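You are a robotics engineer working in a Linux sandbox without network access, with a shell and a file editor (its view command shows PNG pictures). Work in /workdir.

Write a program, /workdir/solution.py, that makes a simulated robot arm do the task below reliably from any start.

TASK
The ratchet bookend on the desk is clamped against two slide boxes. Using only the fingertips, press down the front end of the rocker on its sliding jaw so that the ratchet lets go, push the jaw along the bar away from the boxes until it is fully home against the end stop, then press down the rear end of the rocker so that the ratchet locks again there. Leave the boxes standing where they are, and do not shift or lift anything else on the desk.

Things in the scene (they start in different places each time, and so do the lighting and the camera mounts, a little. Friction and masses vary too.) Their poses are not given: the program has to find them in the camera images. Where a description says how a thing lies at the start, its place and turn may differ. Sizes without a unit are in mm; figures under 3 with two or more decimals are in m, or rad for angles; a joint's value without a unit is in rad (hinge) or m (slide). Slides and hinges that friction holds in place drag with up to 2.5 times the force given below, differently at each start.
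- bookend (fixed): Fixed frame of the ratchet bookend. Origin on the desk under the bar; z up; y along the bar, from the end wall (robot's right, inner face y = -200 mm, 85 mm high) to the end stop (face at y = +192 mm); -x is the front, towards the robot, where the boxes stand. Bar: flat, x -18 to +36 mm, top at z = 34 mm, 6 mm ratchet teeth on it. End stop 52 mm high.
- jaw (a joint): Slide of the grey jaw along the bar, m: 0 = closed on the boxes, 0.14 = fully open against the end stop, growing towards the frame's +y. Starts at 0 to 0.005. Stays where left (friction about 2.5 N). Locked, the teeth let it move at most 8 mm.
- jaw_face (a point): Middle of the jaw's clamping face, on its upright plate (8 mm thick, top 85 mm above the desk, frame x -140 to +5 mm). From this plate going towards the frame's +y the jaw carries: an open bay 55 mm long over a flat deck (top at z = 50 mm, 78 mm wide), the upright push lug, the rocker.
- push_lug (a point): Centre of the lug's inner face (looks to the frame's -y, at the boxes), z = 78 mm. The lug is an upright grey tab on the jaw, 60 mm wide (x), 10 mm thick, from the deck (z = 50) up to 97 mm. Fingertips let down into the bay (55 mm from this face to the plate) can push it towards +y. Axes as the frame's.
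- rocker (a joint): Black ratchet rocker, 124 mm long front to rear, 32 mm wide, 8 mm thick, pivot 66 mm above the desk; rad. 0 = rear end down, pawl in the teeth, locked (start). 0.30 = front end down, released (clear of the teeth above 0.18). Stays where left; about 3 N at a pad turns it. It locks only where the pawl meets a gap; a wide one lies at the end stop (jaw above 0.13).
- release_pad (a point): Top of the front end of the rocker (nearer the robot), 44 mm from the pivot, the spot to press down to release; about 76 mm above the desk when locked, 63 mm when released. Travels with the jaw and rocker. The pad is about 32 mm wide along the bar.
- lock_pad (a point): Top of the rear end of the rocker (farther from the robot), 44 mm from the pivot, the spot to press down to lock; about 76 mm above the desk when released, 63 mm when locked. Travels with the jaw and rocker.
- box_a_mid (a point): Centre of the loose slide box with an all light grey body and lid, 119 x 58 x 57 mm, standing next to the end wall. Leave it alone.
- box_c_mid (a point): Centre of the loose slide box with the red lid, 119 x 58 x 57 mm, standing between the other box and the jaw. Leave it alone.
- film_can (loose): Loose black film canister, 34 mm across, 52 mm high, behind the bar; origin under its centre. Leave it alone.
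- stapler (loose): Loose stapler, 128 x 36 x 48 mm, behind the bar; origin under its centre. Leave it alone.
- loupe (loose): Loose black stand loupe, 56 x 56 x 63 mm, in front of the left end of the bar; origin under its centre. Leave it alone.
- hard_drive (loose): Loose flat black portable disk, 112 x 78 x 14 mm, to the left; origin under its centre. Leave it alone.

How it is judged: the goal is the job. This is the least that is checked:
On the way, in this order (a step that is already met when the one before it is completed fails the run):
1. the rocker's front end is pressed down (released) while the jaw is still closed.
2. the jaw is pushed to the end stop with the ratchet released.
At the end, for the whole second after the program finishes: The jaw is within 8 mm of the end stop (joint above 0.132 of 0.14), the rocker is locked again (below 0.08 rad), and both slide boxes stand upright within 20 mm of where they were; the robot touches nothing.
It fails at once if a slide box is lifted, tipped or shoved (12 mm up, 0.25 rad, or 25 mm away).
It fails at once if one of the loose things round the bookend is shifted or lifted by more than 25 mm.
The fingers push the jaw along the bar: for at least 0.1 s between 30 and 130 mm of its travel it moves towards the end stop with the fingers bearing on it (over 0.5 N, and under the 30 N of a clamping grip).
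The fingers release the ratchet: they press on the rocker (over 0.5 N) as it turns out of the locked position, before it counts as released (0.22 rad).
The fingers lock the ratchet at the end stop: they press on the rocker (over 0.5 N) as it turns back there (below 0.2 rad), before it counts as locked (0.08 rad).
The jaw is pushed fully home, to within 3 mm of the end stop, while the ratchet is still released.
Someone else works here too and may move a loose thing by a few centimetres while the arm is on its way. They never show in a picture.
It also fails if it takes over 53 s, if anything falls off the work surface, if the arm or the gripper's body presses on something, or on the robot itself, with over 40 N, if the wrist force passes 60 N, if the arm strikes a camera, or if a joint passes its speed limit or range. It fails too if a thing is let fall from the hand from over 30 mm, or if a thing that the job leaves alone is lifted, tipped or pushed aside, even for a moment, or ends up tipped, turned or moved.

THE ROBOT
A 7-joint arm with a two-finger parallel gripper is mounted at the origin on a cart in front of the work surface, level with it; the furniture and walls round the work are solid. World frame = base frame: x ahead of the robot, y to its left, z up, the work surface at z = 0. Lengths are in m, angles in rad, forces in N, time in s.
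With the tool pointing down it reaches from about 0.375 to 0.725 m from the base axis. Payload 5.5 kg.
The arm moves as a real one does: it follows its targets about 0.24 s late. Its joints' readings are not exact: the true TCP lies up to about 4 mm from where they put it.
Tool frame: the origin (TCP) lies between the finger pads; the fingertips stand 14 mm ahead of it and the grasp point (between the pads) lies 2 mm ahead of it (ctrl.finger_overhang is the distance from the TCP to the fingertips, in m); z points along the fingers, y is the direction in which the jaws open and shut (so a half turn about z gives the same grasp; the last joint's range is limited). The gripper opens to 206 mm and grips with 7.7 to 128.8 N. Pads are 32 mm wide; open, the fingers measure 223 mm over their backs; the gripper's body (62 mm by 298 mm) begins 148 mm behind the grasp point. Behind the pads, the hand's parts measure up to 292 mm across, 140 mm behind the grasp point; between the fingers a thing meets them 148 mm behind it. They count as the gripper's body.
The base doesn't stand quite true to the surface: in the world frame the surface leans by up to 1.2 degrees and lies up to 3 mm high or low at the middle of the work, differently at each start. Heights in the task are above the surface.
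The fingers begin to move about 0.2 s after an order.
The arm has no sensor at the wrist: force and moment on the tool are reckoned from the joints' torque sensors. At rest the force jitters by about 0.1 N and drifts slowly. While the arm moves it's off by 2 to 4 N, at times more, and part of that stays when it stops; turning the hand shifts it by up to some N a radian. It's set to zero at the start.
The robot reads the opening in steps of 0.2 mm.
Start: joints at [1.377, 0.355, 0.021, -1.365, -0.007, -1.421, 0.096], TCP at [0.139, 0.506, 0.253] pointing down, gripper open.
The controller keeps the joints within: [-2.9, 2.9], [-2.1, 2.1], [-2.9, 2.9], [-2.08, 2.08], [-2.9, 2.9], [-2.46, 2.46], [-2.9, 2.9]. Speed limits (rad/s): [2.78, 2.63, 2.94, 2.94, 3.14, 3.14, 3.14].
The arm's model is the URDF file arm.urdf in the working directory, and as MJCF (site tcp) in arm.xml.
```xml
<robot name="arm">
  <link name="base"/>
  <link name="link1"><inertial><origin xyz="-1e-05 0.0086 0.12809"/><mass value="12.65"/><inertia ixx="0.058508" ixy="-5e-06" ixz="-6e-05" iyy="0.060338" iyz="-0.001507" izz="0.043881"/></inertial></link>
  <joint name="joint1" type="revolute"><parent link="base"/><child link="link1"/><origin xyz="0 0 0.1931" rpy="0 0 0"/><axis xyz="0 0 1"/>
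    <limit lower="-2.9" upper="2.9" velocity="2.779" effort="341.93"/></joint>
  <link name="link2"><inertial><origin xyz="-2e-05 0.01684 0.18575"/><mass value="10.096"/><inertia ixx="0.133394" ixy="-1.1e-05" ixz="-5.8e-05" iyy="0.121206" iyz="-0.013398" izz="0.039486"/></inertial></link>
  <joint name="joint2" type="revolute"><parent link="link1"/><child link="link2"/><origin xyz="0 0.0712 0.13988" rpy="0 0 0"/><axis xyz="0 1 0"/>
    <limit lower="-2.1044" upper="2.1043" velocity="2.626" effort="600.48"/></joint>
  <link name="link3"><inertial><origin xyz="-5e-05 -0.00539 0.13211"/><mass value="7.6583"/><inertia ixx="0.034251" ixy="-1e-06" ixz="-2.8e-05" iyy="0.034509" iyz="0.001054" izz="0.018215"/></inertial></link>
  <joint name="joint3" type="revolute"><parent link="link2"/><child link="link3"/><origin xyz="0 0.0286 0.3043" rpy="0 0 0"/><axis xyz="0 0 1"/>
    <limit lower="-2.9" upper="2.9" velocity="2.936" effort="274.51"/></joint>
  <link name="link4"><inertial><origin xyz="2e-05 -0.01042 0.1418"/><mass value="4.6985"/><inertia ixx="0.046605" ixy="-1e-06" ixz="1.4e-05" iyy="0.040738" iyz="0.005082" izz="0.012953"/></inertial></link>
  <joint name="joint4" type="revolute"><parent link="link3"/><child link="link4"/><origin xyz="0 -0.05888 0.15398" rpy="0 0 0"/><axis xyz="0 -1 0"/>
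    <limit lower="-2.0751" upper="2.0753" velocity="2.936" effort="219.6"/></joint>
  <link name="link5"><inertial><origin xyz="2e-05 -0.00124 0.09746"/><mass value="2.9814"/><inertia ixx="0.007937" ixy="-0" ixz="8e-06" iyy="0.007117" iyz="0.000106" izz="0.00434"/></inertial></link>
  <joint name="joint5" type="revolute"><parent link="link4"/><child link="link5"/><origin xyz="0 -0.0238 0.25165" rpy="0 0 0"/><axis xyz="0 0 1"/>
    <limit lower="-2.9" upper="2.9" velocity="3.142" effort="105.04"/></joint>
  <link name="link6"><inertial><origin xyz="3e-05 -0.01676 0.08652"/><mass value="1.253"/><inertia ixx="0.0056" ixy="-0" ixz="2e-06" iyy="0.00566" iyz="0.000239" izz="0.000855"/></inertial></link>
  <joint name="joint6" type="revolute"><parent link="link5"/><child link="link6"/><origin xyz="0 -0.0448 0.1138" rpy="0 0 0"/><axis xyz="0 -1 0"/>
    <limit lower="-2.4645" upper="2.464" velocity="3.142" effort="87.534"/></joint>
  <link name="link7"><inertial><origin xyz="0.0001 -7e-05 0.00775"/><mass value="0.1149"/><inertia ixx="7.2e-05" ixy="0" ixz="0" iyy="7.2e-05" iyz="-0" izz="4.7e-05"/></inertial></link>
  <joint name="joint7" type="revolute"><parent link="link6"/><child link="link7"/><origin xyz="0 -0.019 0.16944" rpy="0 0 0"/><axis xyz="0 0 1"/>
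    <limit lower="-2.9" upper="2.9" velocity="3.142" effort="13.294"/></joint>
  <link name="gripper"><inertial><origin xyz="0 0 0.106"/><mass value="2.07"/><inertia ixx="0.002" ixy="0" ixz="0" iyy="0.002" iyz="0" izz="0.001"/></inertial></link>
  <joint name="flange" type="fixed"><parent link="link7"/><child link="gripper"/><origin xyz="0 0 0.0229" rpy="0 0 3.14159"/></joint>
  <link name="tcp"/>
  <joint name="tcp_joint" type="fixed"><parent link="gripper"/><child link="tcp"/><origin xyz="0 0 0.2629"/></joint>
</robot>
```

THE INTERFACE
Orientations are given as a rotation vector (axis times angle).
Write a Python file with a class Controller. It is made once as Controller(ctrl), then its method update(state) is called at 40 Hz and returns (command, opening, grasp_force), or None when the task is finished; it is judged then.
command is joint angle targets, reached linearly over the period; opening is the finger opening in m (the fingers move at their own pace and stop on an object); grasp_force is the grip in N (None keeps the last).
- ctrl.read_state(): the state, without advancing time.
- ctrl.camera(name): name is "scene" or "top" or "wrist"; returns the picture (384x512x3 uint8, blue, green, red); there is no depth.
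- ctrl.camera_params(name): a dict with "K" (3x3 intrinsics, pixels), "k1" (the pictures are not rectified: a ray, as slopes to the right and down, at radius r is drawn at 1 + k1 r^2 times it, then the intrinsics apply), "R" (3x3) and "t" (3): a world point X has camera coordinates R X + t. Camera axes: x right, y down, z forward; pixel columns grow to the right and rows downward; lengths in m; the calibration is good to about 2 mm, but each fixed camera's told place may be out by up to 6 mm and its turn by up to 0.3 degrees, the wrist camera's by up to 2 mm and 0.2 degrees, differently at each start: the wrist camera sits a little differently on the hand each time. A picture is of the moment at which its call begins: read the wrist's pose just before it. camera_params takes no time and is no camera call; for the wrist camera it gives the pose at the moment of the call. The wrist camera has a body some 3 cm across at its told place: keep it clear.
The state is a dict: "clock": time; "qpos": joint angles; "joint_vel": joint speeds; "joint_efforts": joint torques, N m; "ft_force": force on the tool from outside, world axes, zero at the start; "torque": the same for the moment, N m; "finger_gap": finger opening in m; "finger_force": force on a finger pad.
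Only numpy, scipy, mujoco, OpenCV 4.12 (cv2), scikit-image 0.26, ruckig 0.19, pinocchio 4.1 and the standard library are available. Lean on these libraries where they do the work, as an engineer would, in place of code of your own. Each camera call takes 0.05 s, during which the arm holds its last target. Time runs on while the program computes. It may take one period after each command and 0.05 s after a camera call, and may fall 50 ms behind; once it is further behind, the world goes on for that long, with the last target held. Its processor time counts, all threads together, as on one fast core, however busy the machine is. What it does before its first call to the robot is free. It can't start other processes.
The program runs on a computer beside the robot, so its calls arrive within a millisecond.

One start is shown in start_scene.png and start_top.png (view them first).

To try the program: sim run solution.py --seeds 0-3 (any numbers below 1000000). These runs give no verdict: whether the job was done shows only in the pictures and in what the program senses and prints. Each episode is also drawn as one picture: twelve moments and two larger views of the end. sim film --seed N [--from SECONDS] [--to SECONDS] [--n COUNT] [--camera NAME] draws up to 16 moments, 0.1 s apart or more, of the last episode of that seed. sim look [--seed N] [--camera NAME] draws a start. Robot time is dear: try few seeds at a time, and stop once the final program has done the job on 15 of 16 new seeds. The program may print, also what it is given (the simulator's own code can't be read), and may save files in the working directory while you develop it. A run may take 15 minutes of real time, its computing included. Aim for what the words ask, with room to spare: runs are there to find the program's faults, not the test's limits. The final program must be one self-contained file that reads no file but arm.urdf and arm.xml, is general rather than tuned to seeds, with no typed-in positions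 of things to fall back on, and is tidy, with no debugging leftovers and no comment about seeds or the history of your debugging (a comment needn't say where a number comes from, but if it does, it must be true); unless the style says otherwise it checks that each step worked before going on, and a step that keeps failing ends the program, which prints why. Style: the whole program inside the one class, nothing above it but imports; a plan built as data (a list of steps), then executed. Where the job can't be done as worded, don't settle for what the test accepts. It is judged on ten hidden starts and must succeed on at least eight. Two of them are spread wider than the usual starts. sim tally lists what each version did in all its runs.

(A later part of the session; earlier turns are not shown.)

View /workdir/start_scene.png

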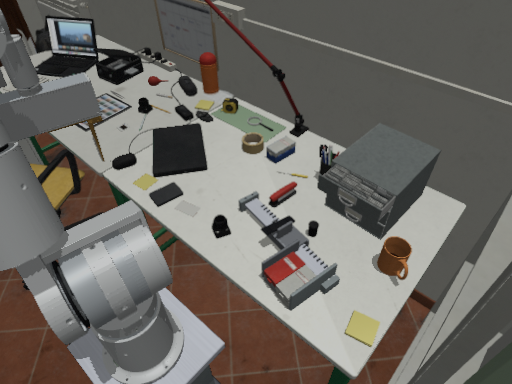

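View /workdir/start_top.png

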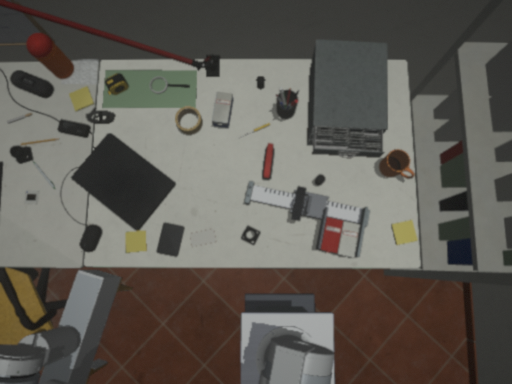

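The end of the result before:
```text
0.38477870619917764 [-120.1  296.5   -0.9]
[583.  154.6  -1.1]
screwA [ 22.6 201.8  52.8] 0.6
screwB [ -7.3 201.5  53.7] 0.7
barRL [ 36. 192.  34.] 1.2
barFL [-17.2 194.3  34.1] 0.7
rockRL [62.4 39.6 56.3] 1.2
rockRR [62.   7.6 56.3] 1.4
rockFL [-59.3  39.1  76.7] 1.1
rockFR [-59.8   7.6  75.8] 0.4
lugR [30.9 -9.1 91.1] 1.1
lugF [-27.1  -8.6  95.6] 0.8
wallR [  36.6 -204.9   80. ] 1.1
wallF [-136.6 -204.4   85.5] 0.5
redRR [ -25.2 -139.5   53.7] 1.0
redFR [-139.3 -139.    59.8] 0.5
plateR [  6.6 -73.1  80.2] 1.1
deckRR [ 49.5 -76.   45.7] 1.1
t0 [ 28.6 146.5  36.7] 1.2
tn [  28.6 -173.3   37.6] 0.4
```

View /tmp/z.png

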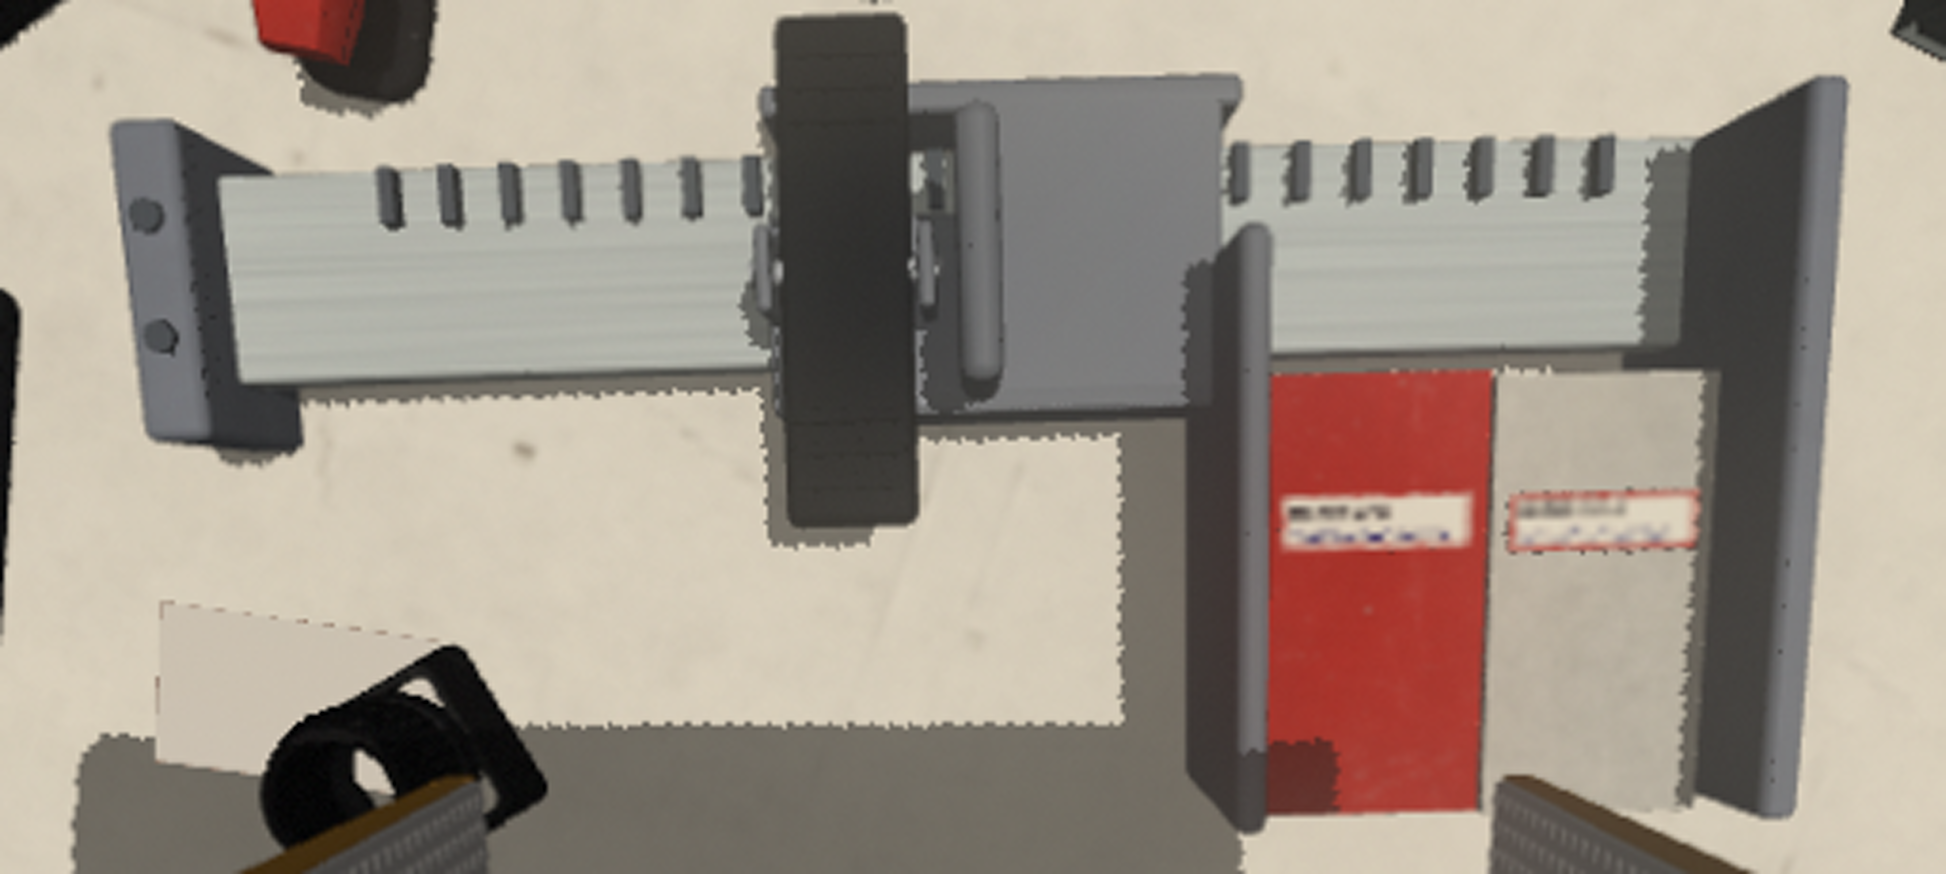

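```bash
cd /workdir; cat > dev/a.py <<'E'
import pickle,mujoco,numpy as np
np.set_printoptions(precision=2,suppress=True,linewidth=150)
sh,log=pickle.load(open('dev/p1.pkl','rb'))
m=mujoco.MjModel.from_xml_path('arm.xml');D=mujoco.MjData(m)
def fk(q):
    D.qpos[:]=q;mujoco.mj_kinematics(m,D);return D.site_xpos[0].copy(),D.site_xmat[0].reshape(3,3).copy()
for n,c,im,st in sh:
    if n=='wrist':
        p,R=fk(st['qpos']);print(1000*R.T@(-c['R'].T@c['t']-p),st['finger_gap'],st['finger_force'])
for st,q in log[90:270:4]+log[-80::6]: print(round(st['clock'],2),1000*(fk(st['qpos'])[0]-fk(q)[0]),st['ft_force'],st['finger_gap'])
E
python3 dev/a.py; python3 -c "import matplotlib"
```

```text
[  69.03   -4.33 -242.31] 0.205632 0.0
[  69.03   -4.32 -242.31] 0.205632 0.0
[  69.03   -4.32 -242.31] 0.205632 0.0
[  69.03   -4.32 -242.3 ] 0.205632 0.0
[  69.04   -4.33 -242.31] 0.205632 0.0
[  69.04   -4.32 -242.31] 0.205632 0.0
[  69.03   -4.32 -242.3 ] 0.000378 0.0
[  69.03   -4.32 -242.31] 0.000378 0.0
2.35 [-9.13 27.19  0.52] [-1.91  0.18 -1.17] 0.205632
2.45 [-5.28 17.14  0.4 ] [-2.7   0.69 -0.49] 0.205632
2.55 [-2.8   9.39  0.22] [-3.75  0.31 -0.53] 0.205632
2.65 [-1.36  4.72  0.1 ] [-3.7   0.87 -0.51] 0.205632
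2.75 [-0.8   2.83  0.05] [-3.82  1.2  -1.35] 0.205632
2.85 [-0.57  2.07  0.06] [-4.15  1.68 -1.  ] 0.205632
2.95 [-0.42  1.59  0.06] [-4.72  1.69 -1.17] 0.205632
3.05 [-0.29  1.11  0.05] [-4.43  1.66 -0.78] 0.205632
3.15 [-0.18  0.67  0.02] [-4.43  1.96 -0.84] 0.205632
3.25 [-0.09  0.36  0.01] [-4.11  1.84 -0.93] 0.205632
3.4 [-0.04  0.13  0.12] [-4.74  1.82 -0.35] 0.205632
3.5 [-0.07  0.22  2.71] [-4.57  2.07 -0.68] 0.205632
3.6 [-0.11  0.66 10.49] [-4.4   2.05 -0.81] 0.205632
3.7 [ 0.72  1.59 22.49] [-4.84  1.66 -0.29] 0.205632
3.8 [ 3.22  3.13 32.53] [-3.55  3.23 -0.48] 0.205632
3.9 [ 3.52  3.69 37.75] [-4.16  1.18  1.7 ] 0.205632
4.0 [ 3.95  3.9  38.46] [-4.04  1.   -0.12] 0.205632
4.1 [ 4.28  3.72 34.19] [-3.07  1.78 -2.21] 0.205632
4.2 [ 2.98  2.66 25.36] [-3.33 -0.66 -1.  ] 0.205632
4.3 [ 0.47  1.12 14.57] [-4.44  0.97 -0.74] 0.205632
4.4 [-1.09  0.04  6.27] [-5.25  0.65 -2.19] 0.205632
4.5 [-0.56 -0.05  2.8 ] [-4.31 -0.59 -1.23] 0.205632
4.6 [0.66 0.29 1.92] [-4.3  -0.12 -1.21] 0.205632
4.7 [1.04 0.43 1.43] [-4.92 -0.2  -0.92] 0.205632
4.8 [0.68 0.32 0.88] [-4.24  0.46 -0.55] 0.205632
4.9 [0.32 0.2  0.51] [-4.42 -0.04  0.08] 0.205632
5.0 [0.22 0.17 0.38] [-4.4  -0.47 -0.17] 0.205632
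5.2 [0.25 0.18 0.28] [-4.17 -0.02 -0.03] 0.205632
5.3 [2.11 0.9  0.08] [-4.13 -0.06  0.19] 0.205632
5.4 [ 7.52  2.99 -0.77] [-3.71  0.09  1.25] 0.205632
5.5 [15.09  5.71 -3.43] [-3.24 -0.19  0.03] 0.205632
5.6 [22.58  8.32 -4.84] [-4.34  1.1  -0.47] 0.205632
5.7 [28.25 10.21 -3.43] [-3.7   0.25  0.65] 0.205632
5.8 [30.26 10.69 -1.7 ] [-2.7  -0.78  0.38] 0.205632
5.9 [27.43  9.34 -0.83] [-4.36  1.22  0.09] 0.205632
6.0 [20.27  6.43 -0.6 ] [-6.23 -0.22  0.45] 0.205632
6.1 [11.21  2.9  -0.7 ] [-4.04  0.67 -0.37] 0.205632
6.2 [ 4.48  0.32 -0.61] [-6.01  0.69 -0.46] 0.205632
6.3 [ 2.38 -0.55 -0.09] [-5.68  1.07 -0.55] 0.205632
6.4 [ 2.26 -0.63  0.23] [-5.56  0.95 -0.32] 0.205632
6.5 [ 1.66 -0.26  0.01] [-4.64  0.84 -0.52] 0.205632
6.6 [ 0.84 -0.2  -0.24] [-3.96  1.29 -0.68] 0.205632
6.7 [ 0.36 -0.18 -0.24] [-4.18  1.24 -0.29] 0.205632
6.8 [ 0.26 -0.1  -0.09] [-3.89  1.3  -0.42] 0.205632
6.95 [ 0.09 -0.23  0.02] [-3.68  1.6  -0.38] 0.205632
12.88 [29.48 18.22 -1.11] [-2.93  0.85 -0.09] 0.082404
13.03 [19.1  12.39 -0.51] [-3.74 -1.13  1.18] 0.043848000000000005
13.18 [ 5.98  5.77 -0.69] [-5.   -0.71  0.06] 0.006993
13.32 [ 1.84  2.21 -0.2 ] [-3.15  0.89  0.56] 0.000378
13.47 [2.04 0.4  0.06] [-2.67  1.    1.33] 0.000378
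13.62 [ 0.94 -0.16 -0.28] [-2.52  0.87  0.69] 0.000378
13.78 [ 0.37 -0.17 -0.17] [-2.4   1.23  0.24] 0.000378
13.97 [ 0.22 -0.04  0.03] [-2.27  1.11  0.21] 0.000378
14.12 [ 0.09 -0.03  0.01] [-2.45  1.42  0.17] 0.000378
14.28 [ 0.04 -0.02 -0.  ] [-2.54  1.51  0.13] 0.000378
14.43 [0.02 0.   0.01] [-2.41  1.29  0.07] 0.000378
14.57 [0.01 0.01 0.01] [-2.56  1.41  0.19] 0.000378
14.72 [ 0.01 -0.01  0.01] [-2.65  1.42  0.14] 0.000378
14.88 [ 0.    0.01 -0.  ] [-2.5   1.41  0.08] 0.000378
Traceback (most recent call last):
  File "<string>", line 1, in <module>
    import matplotlib
ModuleNotFoundError: No module named 'matplotlib'
```

```bash
cd /workdir; cat > solution.py <<'E'
import itertools

import cv2
import mujoco
import numpy as np
from scipy.ndimage import map_coordinates
from scipy.optimize import least_squares
from scipy.spatial.transform import Rotation


class Controller:
    """Releases the ratchet bookend, pushes its jaw home and locks it there.

    The top camera finds the bookend; an edge model fitted to wrist pictures then gives its
    pose, the jaw's travel and the rocker's angle. The shut fingertips do the work in guarded
    strokes, and a new picture checks each one. Lengths in m, angles in rad, forces in N.
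    """

    class StepFailed(Exception):
        """A step did not do what it should; the message says why."""

    PERIOD = 0.025
    TIME_LIMIT = 51.0
    ATTEMPTS = 3
    GRIP = 20.0

    # Bookend, in its own frame. Parts of the jaw are given with the jaw closed.
    JAW_TRAVEL = 0.14
    LUG_FACE_Y = -0.018
    PIVOT = np.array([0.0, 0.020, 0.066])
    ROCKER_TRAVEL = 0.30
    RED_LID = np.array([-0.082, -0.112, 0.057])

    # Fingertip places, in the jaw's frame.
    CLEAR_Z = 0.120          # above every part of the bookend
    PAD_X = 0.052            # the 32 mm wide tips cover the pad and keep a long lever
    PAD_UP_Z = 0.079         # where the tips meet a raised end of the rocker
    PAD_DOWN_Z = 0.0645      # where they stand when that end is right down
    BAY_Y = LUG_FACE_Y - 0.0275
    PUSH_Z = 0.074
    PUSH_Y = LUG_FACE_Y - 0.010   # the back of a finger bears on the lug

    # The estimate: the frame's place and turn, then the jaw's and the rocker's joint.
    X, Y, Z, ROLL, PITCH, YAW, JAW, ROCKER = range(8)

    def __init__(self, ctrl):
        self.ctrl = ctrl
        self.model = mujoco.MjModel.from_xml_path("arm.xml")
        self.data = mujoco.MjData(self.model)
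        self.edges = self.build_edges()
        self.estimate = None
        self.pictures = []
        self.state = None
        self.command = None
        self.script = self.execute(self.build_plan())

    def update(self, state):
        self.state = state
        if self.command is None:
            self.command = np.array(state["qpos"], float)
        if next(self.script, "finished") == "finished":
            return None
        return self.command.copy(), 0.0, self.GRIP

    # ------------------------------------------------------------------ plan

    def build_plan(self):
        """Steps, each with actions (method, arguments) and the joint ranges it must end in."""
        rocker_y = self.PIVOT[1]
        home_y = self.PUSH_Y + self.JAW_TRAVEL
        lookout = (-0.060, self.BAY_Y, 0.135)

        def press(x):
            return [
                (self.move, (x, rocker_y, self.CLEAR_Z)),
                (self.move, (x, rocker_y, self.PAD_UP_Z + 0.009)),
                (self.press_to_stop, (x, rocker_y, self.PAD_DOWN_Z)),
                (self.move, (x, rocker_y, self.CLEAR_Z)),
            ]

        inspect = [(self.move, lookout), (self.photograph,), (self.track_joints,)]
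        return [
            {"name": "find the bookend",
             "actions": [(self.find_bookend,)],
             "expect": {}},
            {"name": "measure the bookend",
             "actions": [(self.swing, (-0.115, 0.0, 0.190)), (self.photograph,),
                         (self.move, lookout), (self.photograph,), (self.measure_bookend,)],
             "expect": {"jaw": (-0.006, 0.012)}},
            {"name": "release the ratchet",
             "actions": press(-self.PAD_X) + inspect,
             "expect": {"rocker": (0.22, 0.40)}},
            {"name": "push the jaw home",
             "actions": [(self.move, (0.0, self.BAY_Y, self.CLEAR_Z)),
                         (self.move, (0.0, self.BAY_Y, self.PUSH_Z)),
                         (self.push_to_stop, (0.0, home_y, self.PUSH_Z)),
                         (self.move, (0.0, self.BAY_Y, self.PUSH_Z)),
                         (self.move, (0.0, self.BAY_Y, self.CLEAR_Z))] + inspect,
             "expect": {"jaw": (0.137, 0.146), "rocker": (0.18, 0.40)}},
            {"name": "lock the ratchet",
             "actions": press(self.PAD_X) + inspect,
             "expect": {"jaw": (0.134, 0.146), "rocker": (-0.10, 0.08)}},
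        ]

    def execute(self, plan):
        for step in plan:
            for attempt in range(1, self.ATTEMPTS + 1):
                try:
                    for action, *arguments in step["actions"]:
                        for _ in action(*arguments):
                            if self.state["clock"] > self.TIME_LIMIT:
                                print(f"Stopped: out of time in '{step['name']}'.")
                                return
                            yield
                    self.check(step["expect"])
                    break
                except self.StepFailed as why:
                    print(f"'{step['name']}', attempt {attempt}: {why}.")
                    yield from self.withdraw()
            else:
                print(f"Stopped: '{step['name']}' failed {self.ATTEMPTS} times.")
                return
            print(f"{self.state['clock']:5.1f} s  {step['name']}: done (jaw "
                  f"{1000 * self.estimate[self.JAW]:.1f} mm, rocker {self.estimate[self.ROCKER]:.2f} rad)")

    def check(self, expected):
        seen = {"jaw": self.estimate[self.JAW], "rocker": self.estimate[self.ROCKER]}
        for joint, (low, high) in expected.items():
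            if not low <= seen[joint] <= high:
                raise self.StepFailed(f"the {joint} is seen at {seen[joint]:.3f}, not in {low} to {high}")

    # ------------------------------------------------------------------ arm

    def fingertips(self, joints):
        """Place of the fingertips and the tool's rotation, in the world."""
        self.data.qpos[:] = joints
        mujoco.mj_kinematics(self.model, self.data)
        site = self.data.site("tcp")
        rotation = site.xmat.reshape(3, 3).copy()
        return site.xpos + self.ctrl.finger_overhang * rotation[:, 2], rotation

    def solve_joints(self, tips, rotation):
        """Joints near the present command that give the pose; the elbow's swivel stays put."""
        joints = self.command.copy()
        jacobian = np.zeros((6, 7))
        for _ in range(60):
            place, turn = self.fingertips(joints)
            error = np.r_[tips - place, Rotation.from_matrix(rotation @ turn.T).as_rotvec()]
            if np.abs(error).max() < 1e-5:
                if np.all(np.abs(joints) < self.model.jnt_range[:, 1] - 0.02):
                    return joints
                break
            mujoco.mj_comPos(self.model, self.data)
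            mujoco.mj_jac(self.model, self.data, jacobian[:3], jacobian[3:], place,
                          self.model.body("gripper").id)
            jacobian[:, 2] = 0.0
            change = jacobian.T @ np.linalg.solve(jacobian @ jacobian.T + 1e-6 * np.eye(6), error)
            joints += change * min(1.0, 0.3 / np.abs(change).max())
        raise self.StepFailed(f"the arm cannot reach {np.round(tips, 3)}")

    def frame_rotation(self, estimate):
        return Rotation.from_euler("xyz", estimate[self.ROLL:self.YAW + 1]).as_matrix()

    def hand_rotation(self):
        """Fingers square to the desk, thin side along the bar, camera to the rear."""
        return self.frame_rotation(self.estimate) @ np.diag([1.0, -1.0, -1.0])

    def on_frame(self, point):
        return self.estimate[:3] + self.frame_rotation(self.estimate) @ point

    def on_jaw(self, point):
        return self.on_frame(np.add(point, (0.0, self.estimate[self.JAW], 0.0)))

    def ease(self, duration):
        """Minimum-jerk shares of a move, one for each period."""
        u = np.linspace(0.0, 1.0, int(np.ceil(duration / self.PERIOD)) + 1)[1:]
        return u ** 3 * (10.0 - 15.0 * u + 6.0 * u ** 2)

    def settle(self, tolerance):
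        """Waits until the fingertips are within the tolerance of their command."""
        goal = self.fingertips(self.command)[0]
        for _ in range(int(2.0 / self.PERIOD)):
            if np.linalg.norm(self.fingertips(self.state["qpos"])[0] - goal) < tolerance:
                return
            yield
        raise self.StepFailed("the arm does not get to its target")

    def swing(self, point):
        """Long move in joint space to a point in the jaw's frame, high above the desk."""
        start = self.command
        goal = self.solve_joints(self.on_jaw(point), self.hand_rotation())
        for share in self.ease(0.8 + 1.2 * np.abs(goal - start).max()):
            self.command = start + share * (goal - start)
            yield

    def move(self, point):
        """Straight move to a point in the jaw's frame."""
        yield from self.line(self.on_jaw(point), self.hand_rotation())

    def line(self, goal, rotation):
        start, start_rotation = self.fingertips(self.command)
        turn = Rotation.from_matrix(rotation @ start_rotation.T).as_rotvec()
        for share in self.ease(0.25 + 2.0 * np.sqrt(np.linalg.norm(goal - start))):
            self.command = self.solve_joints(
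                start + share * (goal - start),
                Rotation.from_rotvec(share * turn).as_matrix() @ start_rotation)
            yield
        yield from self.settle(0.003)

    def withdraw(self):
        """After a failure: lifts the fingertips clear of the bookend if they are among its parts."""
        if self.estimate is None:
            return
        tips, rotation = self.fingertips(self.state["qpos"])
        rise = self.CLEAR_Z - (tips - self.estimate[:3]) @ self.frame_rotation(self.estimate)[:, 2]
        if rise > 0.005:
            self.command = np.array(self.state["qpos"], float)
            try:
                yield from self.line(tips - rise * rotation[:, 2], rotation)
            except self.StepFailed as why:
                print(f"Withdrawing: {why}.")

    # ------------------------------------------------------------------ contact

    def stroke(self, stop, speed, force_limit):
        """Drives the fingertips at an expected stop until they meet the force limit.

        They creep over the last stretch, and ease off at once when they meet the limit.
        Returns how far beyond the expected stop they got.
        """
        creep, creep_zone, overrun = 0.004, 0.005, 0.008
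        yield from self.settle(0.001)
        forces = []
        for _ in range(6):
            forces.append(self.state["ft_force"])
            yield
        idle_force = np.mean(forces, axis=0)
        start, rotation = self.fingertips(self.command)
        length = np.linalg.norm(stop - start)
        direction = (stop - start) / length
        travel, pace = 0.0, 0.0
        while travel < length + overrun:
            pace = min(pace + 0.15 * self.PERIOD, speed, max(creep, 3.0 * (length - creep_zone - travel)))
            travel += pace * self.PERIOD
            self.command = self.solve_joints(start + travel * direction, rotation)
            yield
            forces.append(self.state["ft_force"])
            if (idle_force - np.mean(forces[-2:], axis=0)) @ direction > force_limit:
                reached = (self.fingertips(self.state["qpos"])[0] - start) @ direction
                self.command = self.solve_joints(start + (reached - 0.001) * direction, rotation)
                yield
                return reached - length
        raise self.StepFailed("the fingertips met no stop")

    def press_to_stop(self, point):
        beyond = yield from self.stroke(self.on_jaw(point), speed=0.015, force_limit=15.0)
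        if beyond < -0.007:
            raise self.StepFailed(f"the rocker stuck {-1000 * beyond:.0f} mm short of its stop")

    def push_to_stop(self, point):
        beyond = yield from self.stroke(self.on_frame(point), speed=0.05, force_limit=14.0)
        self.estimate[self.JAW] = np.clip(self.JAW_TRAVEL + beyond, self.estimate[self.JAW], self.JAW_TRAVEL)
        if beyond < -0.010:
            yield from self.move((0.0, self.BAY_Y, self.PUSH_Z))
            raise self.StepFailed(f"the jaw stuck {-1000 * beyond:.0f} mm short of the end stop")

    # ------------------------------------------------------------------ vision

    def project(self, camera, points):
        local = points @ np.asarray(camera["R"]).T + camera["t"]
        slopes = local[..., :2] / local[..., 2:]
        slopes = slopes * (1.0 + camera["k1"] * np.sum(slopes ** 2, axis=-1, keepdims=True))
        intrinsics = np.asarray(camera["K"])
        return slopes @ intrinsics[:2, :2].T + intrinsics[:2, 2]

    def find_bookend(self):
        """Matches the pattern of red lid and black rocker against a plan view from the top camera."""
        cell, corner, shape = 0.003, np.array([0.20, -0.55]), (250, 366)
        camera = self.ctrl.camera_params("top")
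        picture = self.ctrl.camera("top").astype(np.float32)
        grid = corner + cell * np.moveaxis(np.indices(shape), 0, -1)
        pixels = self.project(camera, np.dstack([grid, np.full(shape, 0.062)])).astype(np.float32)
        plan = cv2.remap(picture, pixels, None, cv2.INTER_LINEAR, borderMode=cv2.BORDER_REPLICATE)
        value = plan.max(axis=2) + 1.0
        red = np.clip(4.0 * (plan[..., 2] - plan[..., :2].max(axis=2)) / value - 0.4, 0.0, 1.0)
        dark = np.clip(1.5 - 1.7 * value / np.percentile(value, 75), 0.0, 1.0)
        offsets = cell * (np.moveaxis(np.indices((141, 141)), 0, -1) - 70.0)

        def contrast(feature, local, centre, half_size):
            """Mean of the feature in a rectangle less its mean in a band around it."""
            outside = (np.abs(local - centre[:2]) - half_size).max(axis=2)
            inner, band = outside < 0.0, (outside > 0.0) & (outside < 0.015)
            kernel = inner / inner.sum() - band / band.sum()
            return np.maximum(cv2.filter2D(feature, -1, kernel.astype(np.float32)), 0.0)

        matches = []
        for yaw in np.radians(np.arange(-75.0, 76.0, 3.0)):
            local = offsets @ Rotation.from_euler("z", yaw).as_matrix()[:2, :2]
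            score = np.sqrt(contrast(red, local, self.RED_LID, (0.0595, 0.029))
                            * contrast(dark, local, self.PIVOT, (0.062, 0.016)))
            best = np.unravel_index(score.argmax(), shape)
            matches.append((score[best], *grid[best], yaw))
        score, x, y, yaw = max(matches)
        yield
        if score < 0.25:
            raise self.StepFailed(f"the top camera shows no bookend (best match {score:.2f})")
        self.estimate = np.array([x, y, 0.0, 0.0, 0.0, yaw, 0.002, 0.0])

    def build_edges(self):
        """Sample points on those edges of the bookend that are darker inside than outside.

        Each is the top of an upright side; a camera that sees that side finds the outline
        'drop' lower down. Parts: 0 frame, 1 jaw, 2 rocker (about its pivot, lying level).
        """
        sides = [
            # part, outward normal, ends (x, y), top, drop, samples
            (0, (0, -1), (-0.014, 0.192), (0.032, 0.192), 0.034, 0.0, 12),      # bar at the end stop
            (0, (0, 1), (-0.024, 0.210), (0.040, 0.210), 0.051, 0.0, 16),       # back of the end stop
            (0, (1, 0), (0.045, 0.195), (0.045, 0.207), 0.051, 0.0, 4),
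            (0, (-1, 0), (-0.030, 0.195), (-0.030, 0.207), 0.051, 0.0, 4),
            (0, (0, -1), (-0.100, -0.210), (0.030, -0.210), 0.084, 0.0, 24),    # back of the end wall
            (1, (1, 0), (0.050, -0.076), (0.050, -0.012), 0.049, 0.0, 20),      # rear of the deck
            (1, (0, -1), (-0.014, -0.081), (0.000, -0.081), 0.084, 0.0, 5),     # clamping face
            (2, (0, 1), (-0.058, 0.016), (0.058, 0.016), 0.004, 0.008, 28),
            (2, (0, -1), (-0.058, -0.016), (0.058, -0.016), 0.004, 0.008, 28),
            (2, (1, 0), (0.062, -0.012), (0.062, 0.012), 0.004, 0.008, 16),
            (2, (-1, 0), (-0.062, -0.012), (-0.062, 0.012), 0.004, 0.008, 16),
        ]
        for y in -0.174 + 0.016 * np.arange(21):                                # teeth
            sides += [(0, (0, 1), (0.025, y + 0.002), (0.033, y + 0.002), 0.040, 0.006, 2),
                      (0, (0, -1), (0.025, y - 0.002), (0.033, y - 0.002), 0.040, 0.006, 2),
                      (0, (-1, 0), (0.022, y), (0.022, y), 0.040, 0.006, 1),
                      (0, (1, 0), (0.036, y), (0.036, y), 0.040, 0.006, 1)]
        rows = [(part, (*normal, 0.0), (*point, top), drop)
                for part, normal, first, last, top, drop, samples in sides
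                for point in np.linspace(first, last, samples)]
        return dict(zip(("part", "normal", "point", "drop"), map(np.array, zip(*rows))))

    def outline(self, estimate, camera):
        """Pixels of the edge samples and their outward normals in the picture."""
        part = self.edges["part"]
        points, normals = self.edges["point"].copy(), self.edges["normal"].copy()
        drops = np.outer(self.edges["drop"], (0.0, 0.0, -1.0))
        rocker = part == 2
        tilt = Rotation.from_euler("y", self.ROCKER_TRAVEL / 2 - estimate[self.ROCKER]).as_matrix()
        for vectors in (points, normals, drops):
            vectors[rocker] = vectors[rocker] @ tilt.T
        points[rocker] += self.PIVOT
        points[part > 0, 1] += estimate[self.JAW]
        rotation = self.frame_rotation(estimate)
        eye = (-np.asarray(camera["R"]).T @ camera["t"] - estimate[:3]) @ rotation
        points += drops * (np.sum((eye - points) * normals, axis=1, keepdims=True) > 0.0)
        pixels = self.project(camera, points @ rotation.T + estimate[:3])
        outward = self.project(camera, (points + 0.001 * normals) @ rotation.T + estimate[:3]) - pixels
        return pixels, outward / np.linalg.norm(outward, axis=1, keepdims=True)

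    def unhidden(self, estimate):
        """Which edge samples the jaw leaves in view."""
        x, y, z = self.edges["point"].T
        y = y - estimate[self.JAW]
        return (self.edges["part"] > 0) | (z > 0.045) | (y < -0.090) | (y > 0.062)

    def photograph(self):
        """Keeps a wrist picture, as its camera and the gradient of its log brightness."""
        yield from self.settle(0.0008)
        camera = self.ctrl.camera_params("wrist")
        brightness = np.log(self.ctrl.camera("wrist").mean(axis=2) + 25.0)
        smooth = cv2.GaussianBlur(brightness, (0, 0), 0.9)
        self.pictures.append((camera, np.gradient(smooth)[::-1]))

    def edge_strength(self, gradient, pixels, outward):
        """How fast the picture brightens outwards at the pixels."""
        where = [pixels[..., 1], pixels[..., 0]]
        return sum(map_coordinates(gradient[k], where, order=1) * outward[..., k] for k in (0, 1))

    def search(self, pictures, options):
        """Moves the estimate to the combination of options (index: values) that meets most edges."""
        def support(estimate):
            strengths = [self.edge_strength(gradient, *self.outline(estimate, camera))
                         for camera, gradient in pictures]
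            return np.sum(np.clip(strengths, 0.0, 0.1) * self.unhidden(estimate))

        candidates = np.tile(self.estimate, (np.prod([len(v) for v in options.values()]), 1))
        candidates[:, list(options)] = list(itertools.product(*options.values()))
        self.estimate = max(candidates, key=support)

    def align(self, pictures):
        """Finds the frame's place and turn near the top camera's estimate."""
        camera, gradient = pictures[0]
        shifts = np.moveaxis(np.indices((41, 41)) - 20.0, 0, -1).reshape(-1, 1, 2)
        matches = []
        for turn in np.radians(np.arange(-6.0, 6.1, 0.5)):
            estimate = self.estimate.copy()
            estimate[self.YAW] += turn
            pixels, outward = (a[self.unhidden(estimate)] for a in self.outline(estimate, camera))
            support = np.clip(self.edge_strength(gradient, pixels + shifts, outward), 0.0, 0.1).sum(axis=1)
            matches.append((support.max(), turn, *shifts[support.argmax(), 0]))
        _, turn, *shift = max(matches)
        centre = self.on_frame((0.0, 0.0, 0.05))
        origin, *steps = self.project(camera, centre + np.array([[0, 0, 0], [0.01, 0, 0], [0, 0.01, 0]]))
        self.estimate[:2] += 0.01 * np.linalg.solve(np.transpose(steps - origin), shift)
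        self.estimate[self.YAW] += turn

    def fit(self, pictures, prior, spread):
        """Refines the estimate on the nearest edges; fails if too few agree with it."""
        for reach in (4.0, 3.0, 2.0):
            steps = np.arange(-reach, reach + 0.1, 0.25)
            matches = []
            for camera, gradient in pictures:
                pixels, outward = self.outline(self.estimate, camera)
                profile = self.edge_strength(gradient, pixels + steps[:, None, None] * outward, outward)
                peak = np.zeros(profile.shape, bool)
                peak[1:-1] = (profile[1:-1] >= np.maximum(profile[:-2], profile[2:])) & (profile[1:-1] > 0.03)
                best = np.argmax(peak * profile * np.exp(-(steps[:, None] / reach) ** 2), axis=0)
                found = peak.any(axis=0) & self.unhidden(self.estimate)
                matches.append((camera, pixels + steps[best, None] * outward, outward, found))

            def misses(estimate):
                return [np.sum((self.outline(estimate, camera)[0] - seen) * outward, axis=1)
                        for camera, seen, outward, _ in matches]

            found = np.array([match[-1] for match in matches])
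            self.estimate = least_squares(
                lambda estimate: np.r_[np.array(misses(estimate))[found], (estimate - prior) / spread],
                self.estimate, x_scale=spread, loss="soft_l1", f_scale=0.5, max_nfev=8).x
        agree = found & (np.abs(misses(self.estimate)) < 1.2)
        for name, chosen in (("frame", self.edges["part"] == 0), ("rocker", self.edges["part"] == 2)):
            share = agree[:, chosen & self.unhidden(self.estimate)].mean()
            if share < 0.4:
                raise self.StepFailed(f"only {share:.0%} of the {name}'s edges are seen where expected")

    def measure_bookend(self):
        """Fits the frame and both joints to the two latest wrist pictures."""
        pictures = self.pictures[-2:]
        self.align(pictures)
        yield
        self.fit(pictures, self.estimate.copy(),
                 np.array([0.01, 0.01, 0.003, 0.008, 0.008, 0.05, 0.005, 0.05]))
        yield

    def track_joints(self):
        """Finds both joints afresh in the latest wrist picture; the frame may give a little."""
        pictures = self.pictures[-1:]
        self.search(pictures, {self.JAW: np.arange(-0.002, self.JAW_TRAVEL + 0.003, 0.002),
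                               self.ROCKER: np.linspace(0.0, self.ROCKER_TRAVEL, 5)})
        yield
        self.fit(pictures, self.estimate.copy(),
                 np.array([0.001, 0.001, 0.0002, 0.001, 0.001, 0.002, 0.01, 0.3]))
        yield
E
cat > dev/off.py <<'E'
import sys,pickle,time,cv2,numpy as np
sys.path.insert(0,'/workdir')
from solution import Controller
np.set_printoptions(precision=4,suppress=True,linewidth=150)
class Fake:
    finger_overhang=.014
    def camera_params(s,n): return s.p
    def camera(s,n): return s.im
def mk():
    f=Fake();c=Controller(f);c.settle=lambda t:iter(());return f,c
def feed(f,c,p,im): f.p,f.im=p,im; list(c.photograph())
def draw(c,p,im,est=None,k=4):
    est=c.estimate if est is None else est
    o=cv2.resize(im[:280],None,fx=k,fy=k,interpolation=cv2.INTER_CUBIC)
    px,n=c.outline(est,p)
    for q in px[c.unhidden(est)]: cv2.circle(o,tuple(np.round(((q+.5)*k-.5)*16).astype(int)),24,(0,255,0),-1,cv2.LINE_AA,4)
    return o
if __name__=='__main__':
    sh,log=pickle.load(open('dev/p1.pkl','rb'))
    f,c=mk();f.p,f.im=sh[0][1:3];t=time.process_time();list(c.find_bookend());print(c.estimate,time.process_time()-t)
    W=[s for s in sh if s[0]=='wrist']
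    for i in (2,7): feed(f,c,*W[i][1:3])
    t=time.process_time();list(c.measure_bookend());print(c.estimate,time.process_time()-t)
    cv2.imwrite('/tmp/z.png',np.vstack([draw(c,*W[i][1:3]) for i in (2,7)]))
    e=c.estimate.copy()
    for w in W:
        c.estimate=e.copy();feed(f,c,*w[1:3]);t=time.process_time()
        try: list(c.track_joints())
        except Exception as x: print(x)
        print(c.estimate,time.process_time()-t)
E
python3 dev/off.py
```

View /tmp/z.png

```text
[0.578  0.161  0.     0.     0.     0.3665 0.002  0.    ] 0.734298691
[ 0.5821  0.1551 -0.003   0.0148  0.0248  0.3849  0.0043 -0.0268] 0.9143318770000002
[ 0.5821  0.1546 -0.003   0.0149  0.0248  0.3837  0.0042 -0.0088] 0.15768698400000014
[ 0.5821  0.1549 -0.0029  0.0149  0.0248  0.3844  0.0043 -0.0139] 0.19027607700000004
[ 0.582   0.1554 -0.003   0.0148  0.0249  0.3852  0.0043 -0.0267] 0.12520038499999986
[ 0.583   0.1557 -0.0032  0.0151  0.025   0.3801  0.0026 -0.0564] 0.13664033700000022
[ 0.5808  0.1551 -0.0034  0.0146  0.0248  0.3845  0.0037 -0.0108] 0.1363709369999997
[ 0.5822  0.1543 -0.0028  0.0148  0.0249  0.3815  0.0043 -0.0504] 0.12721524200000012
[ 0.5821  0.1549 -0.0029  0.015   0.0248  0.3847  0.0042 -0.0194] 0.16554440600000042
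[ 0.5821  0.1549 -0.003   0.0149  0.0248  0.3842  0.0044 -0.012 ] 0.1443874789999997
```

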